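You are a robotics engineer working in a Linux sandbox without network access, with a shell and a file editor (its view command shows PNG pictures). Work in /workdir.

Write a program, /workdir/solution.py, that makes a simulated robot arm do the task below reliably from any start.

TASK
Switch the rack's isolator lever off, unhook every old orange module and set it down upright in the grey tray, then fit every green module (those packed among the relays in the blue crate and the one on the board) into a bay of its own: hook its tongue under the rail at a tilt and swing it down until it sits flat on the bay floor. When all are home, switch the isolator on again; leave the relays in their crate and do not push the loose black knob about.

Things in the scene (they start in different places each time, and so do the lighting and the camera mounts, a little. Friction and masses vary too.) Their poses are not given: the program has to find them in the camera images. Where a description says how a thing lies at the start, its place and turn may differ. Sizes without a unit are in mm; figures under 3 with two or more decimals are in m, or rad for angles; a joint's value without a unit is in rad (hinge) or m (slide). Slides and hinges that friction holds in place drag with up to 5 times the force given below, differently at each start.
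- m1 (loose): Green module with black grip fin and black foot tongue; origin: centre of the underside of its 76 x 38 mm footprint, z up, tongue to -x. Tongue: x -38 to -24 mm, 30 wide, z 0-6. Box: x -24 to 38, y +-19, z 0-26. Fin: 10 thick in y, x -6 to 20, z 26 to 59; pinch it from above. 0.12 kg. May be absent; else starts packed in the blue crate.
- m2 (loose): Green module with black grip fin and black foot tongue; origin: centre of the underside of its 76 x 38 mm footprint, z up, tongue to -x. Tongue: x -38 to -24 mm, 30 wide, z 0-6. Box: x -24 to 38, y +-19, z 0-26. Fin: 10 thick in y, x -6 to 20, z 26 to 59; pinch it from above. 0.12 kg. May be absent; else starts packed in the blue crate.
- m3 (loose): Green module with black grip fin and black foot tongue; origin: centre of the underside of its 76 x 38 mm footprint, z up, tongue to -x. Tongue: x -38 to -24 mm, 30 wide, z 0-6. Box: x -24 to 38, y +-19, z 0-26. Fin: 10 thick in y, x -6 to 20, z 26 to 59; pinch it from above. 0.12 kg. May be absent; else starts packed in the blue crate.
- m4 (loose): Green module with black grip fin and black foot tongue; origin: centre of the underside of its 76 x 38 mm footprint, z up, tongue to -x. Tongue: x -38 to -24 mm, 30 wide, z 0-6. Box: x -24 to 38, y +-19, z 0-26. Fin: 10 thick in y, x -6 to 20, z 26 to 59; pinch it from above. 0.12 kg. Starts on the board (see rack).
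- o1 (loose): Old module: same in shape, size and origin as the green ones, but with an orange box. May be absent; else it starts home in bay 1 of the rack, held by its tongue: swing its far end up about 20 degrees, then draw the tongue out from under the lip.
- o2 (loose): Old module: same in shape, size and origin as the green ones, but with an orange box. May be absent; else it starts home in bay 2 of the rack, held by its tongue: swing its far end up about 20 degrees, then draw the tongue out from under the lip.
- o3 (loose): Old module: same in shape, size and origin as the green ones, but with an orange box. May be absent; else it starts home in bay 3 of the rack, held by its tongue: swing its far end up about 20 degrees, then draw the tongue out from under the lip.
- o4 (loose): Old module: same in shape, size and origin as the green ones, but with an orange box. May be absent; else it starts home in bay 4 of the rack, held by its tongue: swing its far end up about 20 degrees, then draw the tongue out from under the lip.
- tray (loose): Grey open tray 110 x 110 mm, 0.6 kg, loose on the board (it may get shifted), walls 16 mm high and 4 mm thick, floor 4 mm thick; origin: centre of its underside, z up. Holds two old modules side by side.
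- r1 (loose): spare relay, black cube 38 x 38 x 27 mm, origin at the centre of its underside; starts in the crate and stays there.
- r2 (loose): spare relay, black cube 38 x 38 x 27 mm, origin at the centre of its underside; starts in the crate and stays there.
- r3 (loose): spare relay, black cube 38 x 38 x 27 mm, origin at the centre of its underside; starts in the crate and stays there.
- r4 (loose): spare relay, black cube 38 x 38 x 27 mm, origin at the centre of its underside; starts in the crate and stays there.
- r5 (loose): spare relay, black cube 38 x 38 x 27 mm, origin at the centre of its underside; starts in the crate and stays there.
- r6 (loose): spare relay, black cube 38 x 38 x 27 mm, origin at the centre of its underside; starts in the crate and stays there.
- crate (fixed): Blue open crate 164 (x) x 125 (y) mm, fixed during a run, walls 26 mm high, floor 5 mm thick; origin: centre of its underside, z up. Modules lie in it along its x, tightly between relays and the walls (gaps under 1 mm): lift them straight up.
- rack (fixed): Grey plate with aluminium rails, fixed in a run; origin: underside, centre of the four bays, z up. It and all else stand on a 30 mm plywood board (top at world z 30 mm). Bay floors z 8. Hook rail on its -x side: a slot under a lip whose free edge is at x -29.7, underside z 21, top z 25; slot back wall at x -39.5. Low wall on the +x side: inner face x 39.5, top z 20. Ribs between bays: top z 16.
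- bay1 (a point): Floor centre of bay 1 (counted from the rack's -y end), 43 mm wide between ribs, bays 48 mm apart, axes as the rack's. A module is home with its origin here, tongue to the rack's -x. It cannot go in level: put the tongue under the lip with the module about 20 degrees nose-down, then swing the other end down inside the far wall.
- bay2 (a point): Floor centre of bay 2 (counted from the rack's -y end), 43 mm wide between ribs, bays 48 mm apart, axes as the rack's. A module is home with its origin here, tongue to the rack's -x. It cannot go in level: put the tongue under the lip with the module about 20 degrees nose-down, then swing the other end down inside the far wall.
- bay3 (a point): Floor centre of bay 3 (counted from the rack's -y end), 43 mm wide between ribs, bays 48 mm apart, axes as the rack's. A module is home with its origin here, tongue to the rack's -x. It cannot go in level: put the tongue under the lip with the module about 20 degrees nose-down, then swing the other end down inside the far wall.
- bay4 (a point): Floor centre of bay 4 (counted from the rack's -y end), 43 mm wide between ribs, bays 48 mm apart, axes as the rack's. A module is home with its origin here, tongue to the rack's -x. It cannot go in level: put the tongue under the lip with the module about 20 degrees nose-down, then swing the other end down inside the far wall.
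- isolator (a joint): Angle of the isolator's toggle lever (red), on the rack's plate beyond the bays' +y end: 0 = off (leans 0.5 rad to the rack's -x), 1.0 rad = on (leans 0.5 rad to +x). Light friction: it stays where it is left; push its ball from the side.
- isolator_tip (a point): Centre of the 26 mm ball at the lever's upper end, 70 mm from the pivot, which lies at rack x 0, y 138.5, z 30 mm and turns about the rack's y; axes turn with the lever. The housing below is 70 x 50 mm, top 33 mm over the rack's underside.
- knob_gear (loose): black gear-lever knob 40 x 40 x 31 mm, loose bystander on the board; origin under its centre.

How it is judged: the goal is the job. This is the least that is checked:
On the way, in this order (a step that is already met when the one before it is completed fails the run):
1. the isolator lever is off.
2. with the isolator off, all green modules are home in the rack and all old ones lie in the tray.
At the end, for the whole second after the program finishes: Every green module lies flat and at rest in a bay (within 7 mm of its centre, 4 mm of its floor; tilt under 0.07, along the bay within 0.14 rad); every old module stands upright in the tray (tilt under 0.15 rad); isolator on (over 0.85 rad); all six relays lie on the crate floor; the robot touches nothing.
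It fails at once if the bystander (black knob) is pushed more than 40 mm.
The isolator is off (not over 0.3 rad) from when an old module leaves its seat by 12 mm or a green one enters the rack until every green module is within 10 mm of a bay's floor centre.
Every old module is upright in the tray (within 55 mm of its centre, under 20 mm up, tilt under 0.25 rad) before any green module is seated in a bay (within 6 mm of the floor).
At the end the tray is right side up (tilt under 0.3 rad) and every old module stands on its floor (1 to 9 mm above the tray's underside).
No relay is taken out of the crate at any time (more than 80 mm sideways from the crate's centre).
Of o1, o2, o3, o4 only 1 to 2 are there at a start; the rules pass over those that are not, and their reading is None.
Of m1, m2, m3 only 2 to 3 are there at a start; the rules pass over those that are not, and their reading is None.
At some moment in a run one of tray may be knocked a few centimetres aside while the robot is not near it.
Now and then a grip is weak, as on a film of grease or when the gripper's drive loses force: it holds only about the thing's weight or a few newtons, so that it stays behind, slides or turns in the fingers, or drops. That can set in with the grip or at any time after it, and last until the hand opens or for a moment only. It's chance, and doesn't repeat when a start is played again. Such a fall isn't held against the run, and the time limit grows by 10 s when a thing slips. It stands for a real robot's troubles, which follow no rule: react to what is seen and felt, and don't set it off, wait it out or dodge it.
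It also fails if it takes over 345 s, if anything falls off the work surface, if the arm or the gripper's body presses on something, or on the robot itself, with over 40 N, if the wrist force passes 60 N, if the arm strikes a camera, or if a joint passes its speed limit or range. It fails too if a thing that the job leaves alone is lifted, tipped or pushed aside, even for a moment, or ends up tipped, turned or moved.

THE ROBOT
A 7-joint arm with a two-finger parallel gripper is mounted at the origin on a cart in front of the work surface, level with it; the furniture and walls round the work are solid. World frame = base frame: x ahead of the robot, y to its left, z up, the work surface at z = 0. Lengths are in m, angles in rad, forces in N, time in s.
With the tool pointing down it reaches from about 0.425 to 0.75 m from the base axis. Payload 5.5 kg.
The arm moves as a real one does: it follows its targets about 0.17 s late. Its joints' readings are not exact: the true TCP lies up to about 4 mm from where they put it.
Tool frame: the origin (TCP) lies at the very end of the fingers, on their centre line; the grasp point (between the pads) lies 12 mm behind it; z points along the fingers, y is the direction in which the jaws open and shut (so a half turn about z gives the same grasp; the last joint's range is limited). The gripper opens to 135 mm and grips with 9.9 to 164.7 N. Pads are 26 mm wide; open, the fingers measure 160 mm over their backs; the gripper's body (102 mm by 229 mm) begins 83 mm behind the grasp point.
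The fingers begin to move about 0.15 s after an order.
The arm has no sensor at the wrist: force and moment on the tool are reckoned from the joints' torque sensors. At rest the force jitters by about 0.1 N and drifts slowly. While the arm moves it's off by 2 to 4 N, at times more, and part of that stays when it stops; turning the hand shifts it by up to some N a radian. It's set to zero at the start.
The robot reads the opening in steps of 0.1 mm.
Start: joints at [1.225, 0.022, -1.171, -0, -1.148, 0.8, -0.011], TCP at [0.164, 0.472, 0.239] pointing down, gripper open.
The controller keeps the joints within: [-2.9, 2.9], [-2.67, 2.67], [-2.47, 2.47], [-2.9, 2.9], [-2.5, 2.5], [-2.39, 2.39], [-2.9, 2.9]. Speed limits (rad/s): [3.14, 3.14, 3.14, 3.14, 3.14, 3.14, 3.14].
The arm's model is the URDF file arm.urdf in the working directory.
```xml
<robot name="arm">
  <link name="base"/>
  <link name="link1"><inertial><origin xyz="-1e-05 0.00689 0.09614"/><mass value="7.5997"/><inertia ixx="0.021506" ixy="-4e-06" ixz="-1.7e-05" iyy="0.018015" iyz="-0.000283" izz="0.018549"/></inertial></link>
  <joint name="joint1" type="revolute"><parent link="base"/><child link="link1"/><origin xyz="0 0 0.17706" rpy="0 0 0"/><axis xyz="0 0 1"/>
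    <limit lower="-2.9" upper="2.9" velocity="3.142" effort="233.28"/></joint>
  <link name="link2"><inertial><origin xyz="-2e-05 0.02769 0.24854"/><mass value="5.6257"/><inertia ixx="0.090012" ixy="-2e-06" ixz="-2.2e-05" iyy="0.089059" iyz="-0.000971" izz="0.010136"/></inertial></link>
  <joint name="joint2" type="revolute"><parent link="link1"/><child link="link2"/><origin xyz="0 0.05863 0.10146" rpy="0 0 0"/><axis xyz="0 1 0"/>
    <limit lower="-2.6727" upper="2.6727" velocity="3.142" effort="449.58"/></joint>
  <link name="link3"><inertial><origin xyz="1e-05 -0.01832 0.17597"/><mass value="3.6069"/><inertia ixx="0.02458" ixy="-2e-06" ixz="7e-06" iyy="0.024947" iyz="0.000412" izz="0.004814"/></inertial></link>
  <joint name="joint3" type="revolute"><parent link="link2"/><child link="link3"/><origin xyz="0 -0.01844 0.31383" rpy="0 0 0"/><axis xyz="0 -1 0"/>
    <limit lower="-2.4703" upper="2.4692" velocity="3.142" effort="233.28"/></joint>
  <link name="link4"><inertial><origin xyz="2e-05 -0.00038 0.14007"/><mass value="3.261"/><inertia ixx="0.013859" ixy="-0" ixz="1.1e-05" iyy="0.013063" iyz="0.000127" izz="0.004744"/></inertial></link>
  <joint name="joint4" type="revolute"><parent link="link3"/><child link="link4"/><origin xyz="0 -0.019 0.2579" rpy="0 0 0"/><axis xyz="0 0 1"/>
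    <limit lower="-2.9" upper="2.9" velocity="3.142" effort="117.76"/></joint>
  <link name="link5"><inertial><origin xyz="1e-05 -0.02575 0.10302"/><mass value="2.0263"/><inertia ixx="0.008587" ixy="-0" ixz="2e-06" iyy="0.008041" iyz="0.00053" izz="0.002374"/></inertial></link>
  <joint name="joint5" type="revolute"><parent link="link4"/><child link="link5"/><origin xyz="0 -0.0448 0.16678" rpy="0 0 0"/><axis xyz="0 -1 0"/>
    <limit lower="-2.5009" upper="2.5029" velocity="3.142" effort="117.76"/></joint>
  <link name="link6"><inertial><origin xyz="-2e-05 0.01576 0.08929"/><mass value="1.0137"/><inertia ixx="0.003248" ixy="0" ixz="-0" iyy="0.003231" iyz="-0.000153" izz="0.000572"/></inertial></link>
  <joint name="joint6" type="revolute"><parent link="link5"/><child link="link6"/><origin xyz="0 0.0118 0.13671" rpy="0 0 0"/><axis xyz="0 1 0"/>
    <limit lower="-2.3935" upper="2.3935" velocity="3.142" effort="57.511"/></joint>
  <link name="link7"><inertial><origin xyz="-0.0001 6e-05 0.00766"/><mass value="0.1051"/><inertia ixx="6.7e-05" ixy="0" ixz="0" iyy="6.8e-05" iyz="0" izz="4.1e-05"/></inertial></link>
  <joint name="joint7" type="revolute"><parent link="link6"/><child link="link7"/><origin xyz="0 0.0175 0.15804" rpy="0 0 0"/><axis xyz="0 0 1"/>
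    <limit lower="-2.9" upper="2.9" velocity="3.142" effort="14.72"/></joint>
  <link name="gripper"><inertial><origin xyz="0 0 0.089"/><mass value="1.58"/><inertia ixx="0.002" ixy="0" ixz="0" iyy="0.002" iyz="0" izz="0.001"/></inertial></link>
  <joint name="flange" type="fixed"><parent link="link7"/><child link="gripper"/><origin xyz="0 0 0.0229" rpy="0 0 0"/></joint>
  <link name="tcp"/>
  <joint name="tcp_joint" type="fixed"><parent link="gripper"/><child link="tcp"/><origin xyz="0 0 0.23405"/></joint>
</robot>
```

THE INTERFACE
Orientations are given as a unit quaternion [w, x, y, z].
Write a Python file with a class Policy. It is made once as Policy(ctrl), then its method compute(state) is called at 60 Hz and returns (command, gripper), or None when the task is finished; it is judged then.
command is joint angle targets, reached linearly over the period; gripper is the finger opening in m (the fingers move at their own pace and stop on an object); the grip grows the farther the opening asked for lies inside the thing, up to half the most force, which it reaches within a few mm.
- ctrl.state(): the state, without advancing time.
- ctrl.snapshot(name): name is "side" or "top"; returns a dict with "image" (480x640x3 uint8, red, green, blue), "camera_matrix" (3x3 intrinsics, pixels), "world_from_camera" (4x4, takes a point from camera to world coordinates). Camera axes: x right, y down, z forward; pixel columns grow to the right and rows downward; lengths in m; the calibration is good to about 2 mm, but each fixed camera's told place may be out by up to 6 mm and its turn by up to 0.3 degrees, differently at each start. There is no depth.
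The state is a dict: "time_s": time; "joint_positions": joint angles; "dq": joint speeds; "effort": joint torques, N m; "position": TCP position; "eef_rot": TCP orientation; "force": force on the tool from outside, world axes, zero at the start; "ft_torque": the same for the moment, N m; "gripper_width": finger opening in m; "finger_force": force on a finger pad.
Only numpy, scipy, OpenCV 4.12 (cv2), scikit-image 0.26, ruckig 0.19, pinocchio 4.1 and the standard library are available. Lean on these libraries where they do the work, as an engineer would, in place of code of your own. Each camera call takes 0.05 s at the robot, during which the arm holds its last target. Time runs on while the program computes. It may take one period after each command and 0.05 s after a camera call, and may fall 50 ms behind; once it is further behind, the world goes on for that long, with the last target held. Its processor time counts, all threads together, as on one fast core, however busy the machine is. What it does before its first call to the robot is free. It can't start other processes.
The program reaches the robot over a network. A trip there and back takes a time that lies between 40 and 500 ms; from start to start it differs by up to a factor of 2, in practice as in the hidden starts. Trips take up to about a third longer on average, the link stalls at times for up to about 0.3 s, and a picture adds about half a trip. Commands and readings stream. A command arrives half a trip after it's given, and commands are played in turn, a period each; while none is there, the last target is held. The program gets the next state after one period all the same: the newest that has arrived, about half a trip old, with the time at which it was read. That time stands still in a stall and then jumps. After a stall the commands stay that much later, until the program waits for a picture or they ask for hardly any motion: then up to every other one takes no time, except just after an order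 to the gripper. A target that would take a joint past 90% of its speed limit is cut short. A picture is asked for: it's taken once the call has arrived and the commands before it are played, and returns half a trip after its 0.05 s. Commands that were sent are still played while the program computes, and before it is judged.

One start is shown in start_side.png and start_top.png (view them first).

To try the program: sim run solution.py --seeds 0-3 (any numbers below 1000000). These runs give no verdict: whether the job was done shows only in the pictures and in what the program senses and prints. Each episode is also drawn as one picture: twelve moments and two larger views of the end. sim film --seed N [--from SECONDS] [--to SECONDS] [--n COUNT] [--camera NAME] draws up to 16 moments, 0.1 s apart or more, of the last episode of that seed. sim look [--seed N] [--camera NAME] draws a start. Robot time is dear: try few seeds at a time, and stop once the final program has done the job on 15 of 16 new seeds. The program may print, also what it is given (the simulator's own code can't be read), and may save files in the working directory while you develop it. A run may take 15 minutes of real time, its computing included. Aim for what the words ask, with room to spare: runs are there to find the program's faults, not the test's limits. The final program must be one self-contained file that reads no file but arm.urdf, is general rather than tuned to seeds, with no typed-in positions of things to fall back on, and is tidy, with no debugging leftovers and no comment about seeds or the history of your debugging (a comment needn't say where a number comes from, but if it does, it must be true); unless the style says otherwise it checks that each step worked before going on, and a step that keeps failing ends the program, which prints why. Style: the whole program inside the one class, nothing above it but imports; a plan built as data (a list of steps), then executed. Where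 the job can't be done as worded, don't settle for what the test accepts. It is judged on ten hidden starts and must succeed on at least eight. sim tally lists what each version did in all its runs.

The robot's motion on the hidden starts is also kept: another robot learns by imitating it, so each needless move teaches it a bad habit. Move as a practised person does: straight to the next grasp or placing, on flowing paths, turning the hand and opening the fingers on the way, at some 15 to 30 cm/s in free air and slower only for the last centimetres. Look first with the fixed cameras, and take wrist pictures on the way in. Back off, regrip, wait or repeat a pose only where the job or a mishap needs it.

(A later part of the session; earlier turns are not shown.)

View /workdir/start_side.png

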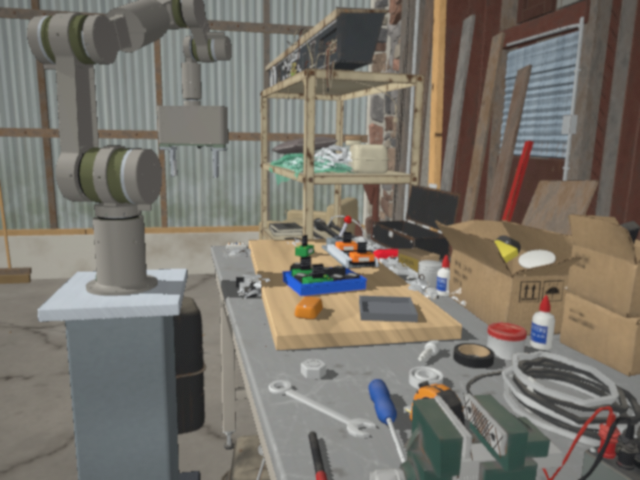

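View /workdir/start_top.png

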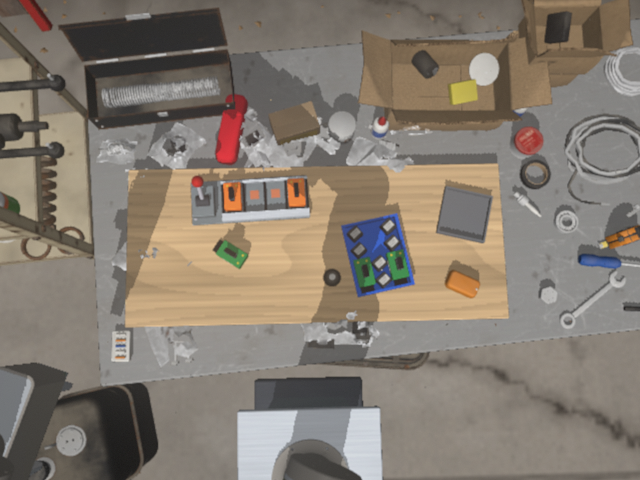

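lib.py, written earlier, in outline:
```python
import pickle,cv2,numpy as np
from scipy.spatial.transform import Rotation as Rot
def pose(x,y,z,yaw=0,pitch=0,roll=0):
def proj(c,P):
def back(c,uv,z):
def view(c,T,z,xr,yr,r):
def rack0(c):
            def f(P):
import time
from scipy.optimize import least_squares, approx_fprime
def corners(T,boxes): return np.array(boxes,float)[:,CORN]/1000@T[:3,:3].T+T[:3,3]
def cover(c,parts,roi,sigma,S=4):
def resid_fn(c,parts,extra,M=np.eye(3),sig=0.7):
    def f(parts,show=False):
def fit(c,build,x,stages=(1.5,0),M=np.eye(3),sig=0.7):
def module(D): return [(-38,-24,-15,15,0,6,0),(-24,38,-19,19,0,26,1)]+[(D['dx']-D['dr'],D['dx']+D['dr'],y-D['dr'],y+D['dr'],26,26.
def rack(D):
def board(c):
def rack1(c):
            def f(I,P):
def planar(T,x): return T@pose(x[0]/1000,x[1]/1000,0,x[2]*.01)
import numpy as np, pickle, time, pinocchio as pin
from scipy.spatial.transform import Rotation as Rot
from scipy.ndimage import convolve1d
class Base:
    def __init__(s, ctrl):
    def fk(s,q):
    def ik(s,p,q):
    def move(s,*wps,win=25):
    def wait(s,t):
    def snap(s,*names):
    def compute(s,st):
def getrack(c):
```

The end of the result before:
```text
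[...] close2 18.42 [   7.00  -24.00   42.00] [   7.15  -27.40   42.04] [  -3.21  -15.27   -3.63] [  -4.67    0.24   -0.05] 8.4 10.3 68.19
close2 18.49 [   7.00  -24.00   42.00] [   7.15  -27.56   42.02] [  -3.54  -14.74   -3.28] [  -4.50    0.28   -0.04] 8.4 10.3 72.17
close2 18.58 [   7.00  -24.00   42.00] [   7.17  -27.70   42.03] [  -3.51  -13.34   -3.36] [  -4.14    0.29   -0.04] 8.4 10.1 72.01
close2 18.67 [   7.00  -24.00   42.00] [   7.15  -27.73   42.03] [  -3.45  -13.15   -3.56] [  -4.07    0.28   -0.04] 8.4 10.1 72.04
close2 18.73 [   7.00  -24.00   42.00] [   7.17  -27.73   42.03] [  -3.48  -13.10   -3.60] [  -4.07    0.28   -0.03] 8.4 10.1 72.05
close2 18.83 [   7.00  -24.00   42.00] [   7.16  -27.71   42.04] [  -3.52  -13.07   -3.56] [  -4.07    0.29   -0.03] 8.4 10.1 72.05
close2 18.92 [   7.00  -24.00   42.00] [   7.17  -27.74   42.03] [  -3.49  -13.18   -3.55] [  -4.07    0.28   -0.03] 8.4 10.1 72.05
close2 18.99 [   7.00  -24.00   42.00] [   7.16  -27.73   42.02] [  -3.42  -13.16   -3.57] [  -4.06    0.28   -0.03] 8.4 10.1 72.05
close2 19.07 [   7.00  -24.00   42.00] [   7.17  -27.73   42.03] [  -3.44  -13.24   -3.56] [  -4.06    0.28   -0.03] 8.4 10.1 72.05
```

```bash
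cd /workdir; cat > t.py <<'E'
from lib import *
np.set_printoptions(precision=1,suppress=True,linewidth=200)
o=[]
for s in range(16):
    d=pickle.load(open(f'd/s{s}.pkl','rb'));c=d['top'];T,olds=getrack(c);bd=board(c)>0
    h=cv2.cvtColor(c['image'],cv2.COLOR_RGB2HSV)
    g=h[bd&(h[...,0]>48)&(h[...,0]<85)&(h[...,1]>60)]
    r=[]
    for y in olds:
        M=T@pose(0,y/1000,.008);x,e,f=fit(c,lambda x:[(T,rack(D)),(planar(M,x),module(D)[1:])],np.zeros(3),(0,));r.append(x)
    b=proj(c,(T@[.0336,.1385,.0914,1])[:3]);u,v=b.round().astype(int);im=c['image'][v-9:v+10,u-9:u+10].astype(float);w=np.clip((im[...,0]-im[...,1])/im[...,0]/.5-.5,0,.5)
    Y,X=np.mgrid[v-9:v+10,u-9:u+10];cc=np.array([(w*X).sum(),(w*Y).sum()])/w.sum()
    print(s,'wood',np.median(h[bd],0),'green',np.median(g,0),r,'ball',(np.linalg.inv(T)@np.r_[back(c,cc,.1214),1])[:2]*1e3)
    u,v=proj(d['side'],(T@[.0336,.1385,.0914,1])[:3]).round().astype(int)
    o.append(cv2.resize(d['side']['image'][v-30:v+50,u-45:u+35,::-1],None,fx=6,fy=6,interpolation=cv2.INTER_CUBIC))
cv2.imwrite('pics/m.png',np.vstack([np.hstack(o[i:i+4]) for i in range(0,16,4)]))
d=pickle.load(open('d/s0.pkl','rb'));im=[]
for n in('top','side'):
    I=d[n]['image'][...,::-1].copy()
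    for x in(.3,.4,.5,.6,.7,.8):
        for y,col in((.5,(0,0,255)),(.6,(0,255,0))):
            a,b=proj(d[n],np.array([[x,y,0],[x,y,.5]])).astype(int);cv2.line(I,a,b,col,1)
    im.append(cv2.resize(I,None,fx=1.5,fy=1.5))
cv2.imwrite('pics/m2.png',np.hstack(im))
E
OMP_NUM_THREADS=1 python t.py
```

View /workdir/pics/m.png

View /workdir/pics/m2.png

```text
0 wood [ 19.  92. 206.] green [ 67. 149. 153.] [array([-0.4,  0.2, -0.2])] ball [ 33. 140.]
1 wood [ 20.  99. 206.] green [ 66. 154. 147.] [array([-0.1, -0.3,  0.1])] ball [ 31.9 138.1]
2 wood [ 20.  93. 220.] green [ 67. 150. 145.] [array([-0.7,  0.5,  0.3])] ball [ 28.5 140.7]
3 wood [ 18.  93. 201.] green [ 68. 144. 183.] [array([-0.1, -0.4,  1.3])] ball [ 28.9 139.4]
4 wood [ 31.  73. 205.] green [ 67. 150. 172.] [array([-0.4,  0.4,  0.4]), array([-0.5,  0.2,  0.8])] ball [ 28.4 139.3]
5 wood [ 26.  78. 203.] green [ 67. 143. 183.] [array([-0.3,  0. , -0.7])] ball [ 31.6 138.4]
6 wood [ 18.  84. 186.] green [ 66. 125. 165.] [array([-0.1, -0. ,  0.5]), array([-0.1,  0.2, -0.1])] ball [ 33.2 139.5]
7 wood [ 19.  88. 191.] green [ 68. 151. 160.] [array([-0.1, -0.1, -0.1]), array([-0.2, -0.1,  0.1])] ball [ 28.9 139.5]
8 wood [ 21.  94. 214.] green [ 66. 151. 182.] [array([-0.4, -0.1,  0.6])] ball [ 32.4 139.5]
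9 wood [ 26.  79. 212.] green [ 67. 144. 182.] [array([-0. , -0.2, -0.2]), array([ 0.1, -0. ,  0.3])] ball [ 31.  139.3]
10 wood [ 18.  91. 219.] green [ 65.  118.  157.5] [array([-0.2,  0.1, -0.1]), array([-0.1, -0. , -0. ])] ball [ 29.3 139.2]
11 wood [ 19.  93. 191.] green [ 68. 156. 143.] [array([-0.4,  0.7, -0.4])] ball [ 30.7 140.1]
12 wood [ 23.  87. 217.] green [ 68. 139. 182.] [array([-0.6, -0. , -0.3]), array([-0.4,  0.2, -0.3])] ball [ 29.8 139.1]
13 wood [ 16.  90. 209.] green [ 66. 120. 168.] [array([-0.1,  0.1, -0.3])] ball [ 32.1 139.7]
14 wood [ 18.  91. 204.] green [ 67. 149. 178.] [array([-0.4,  0. ,  0.6]), array([-0.2, -0.4,  0.2])] ball [ 29.2 138.8]
15 wood [ 21.  86. 210.] green [ 65. 121. 177.] [array([-0.2, -0.4,  0.9]), array([-0.2, -0.1, -0.2])] ball [ 32.3 139. ]
```

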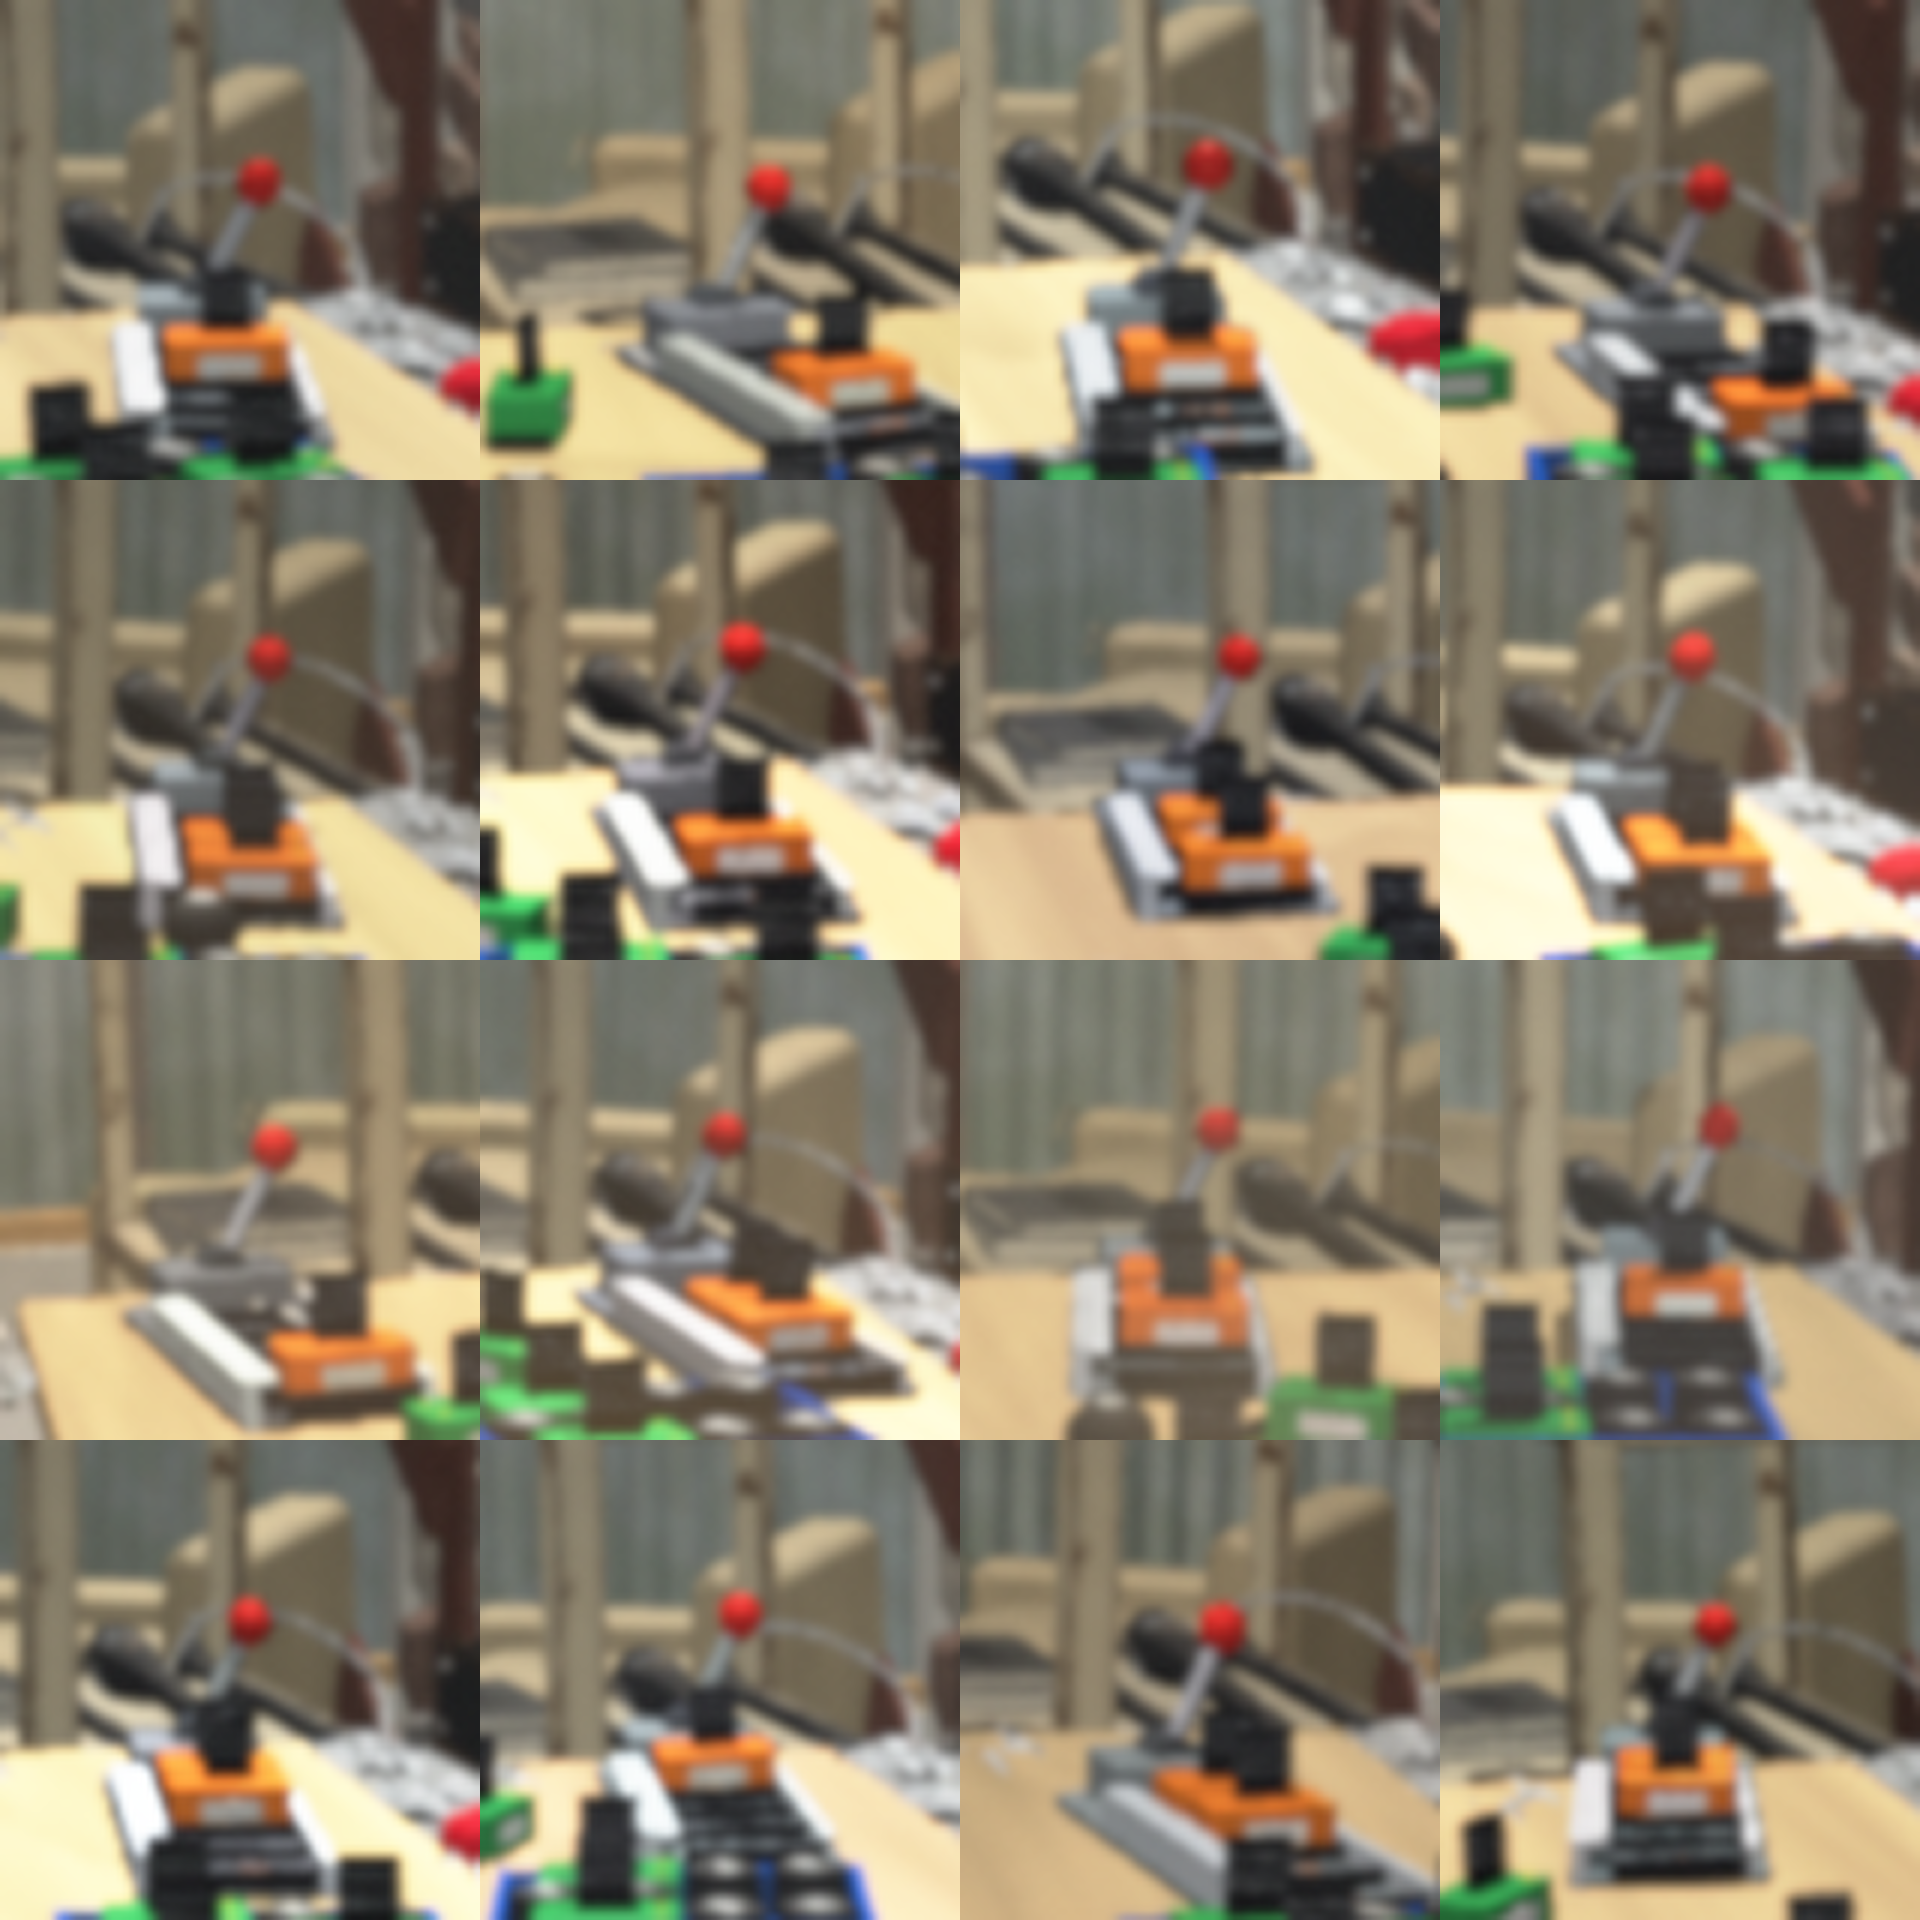

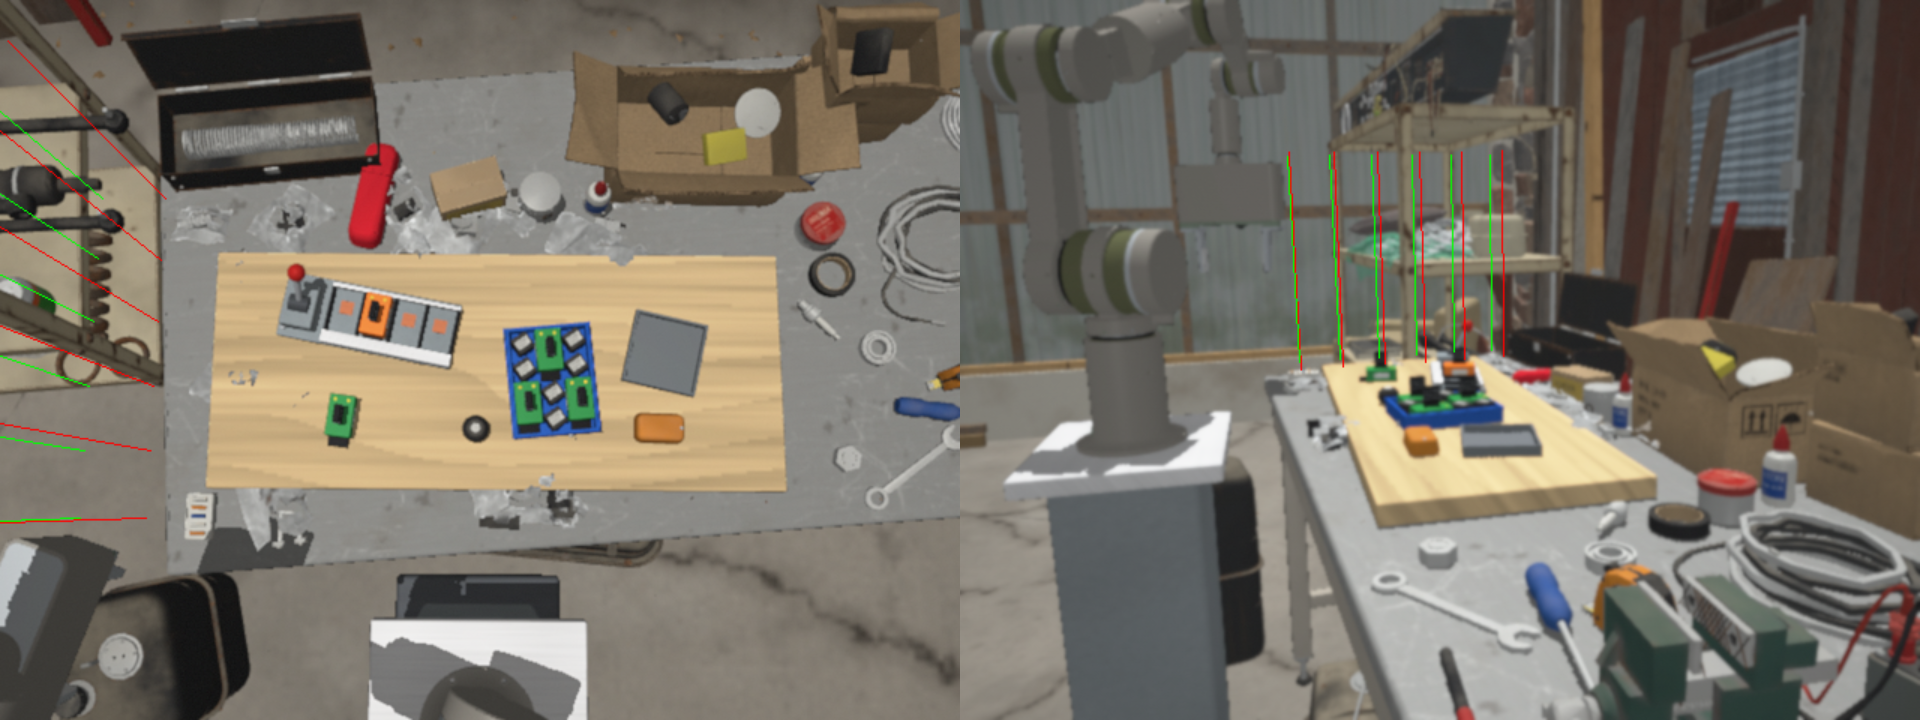

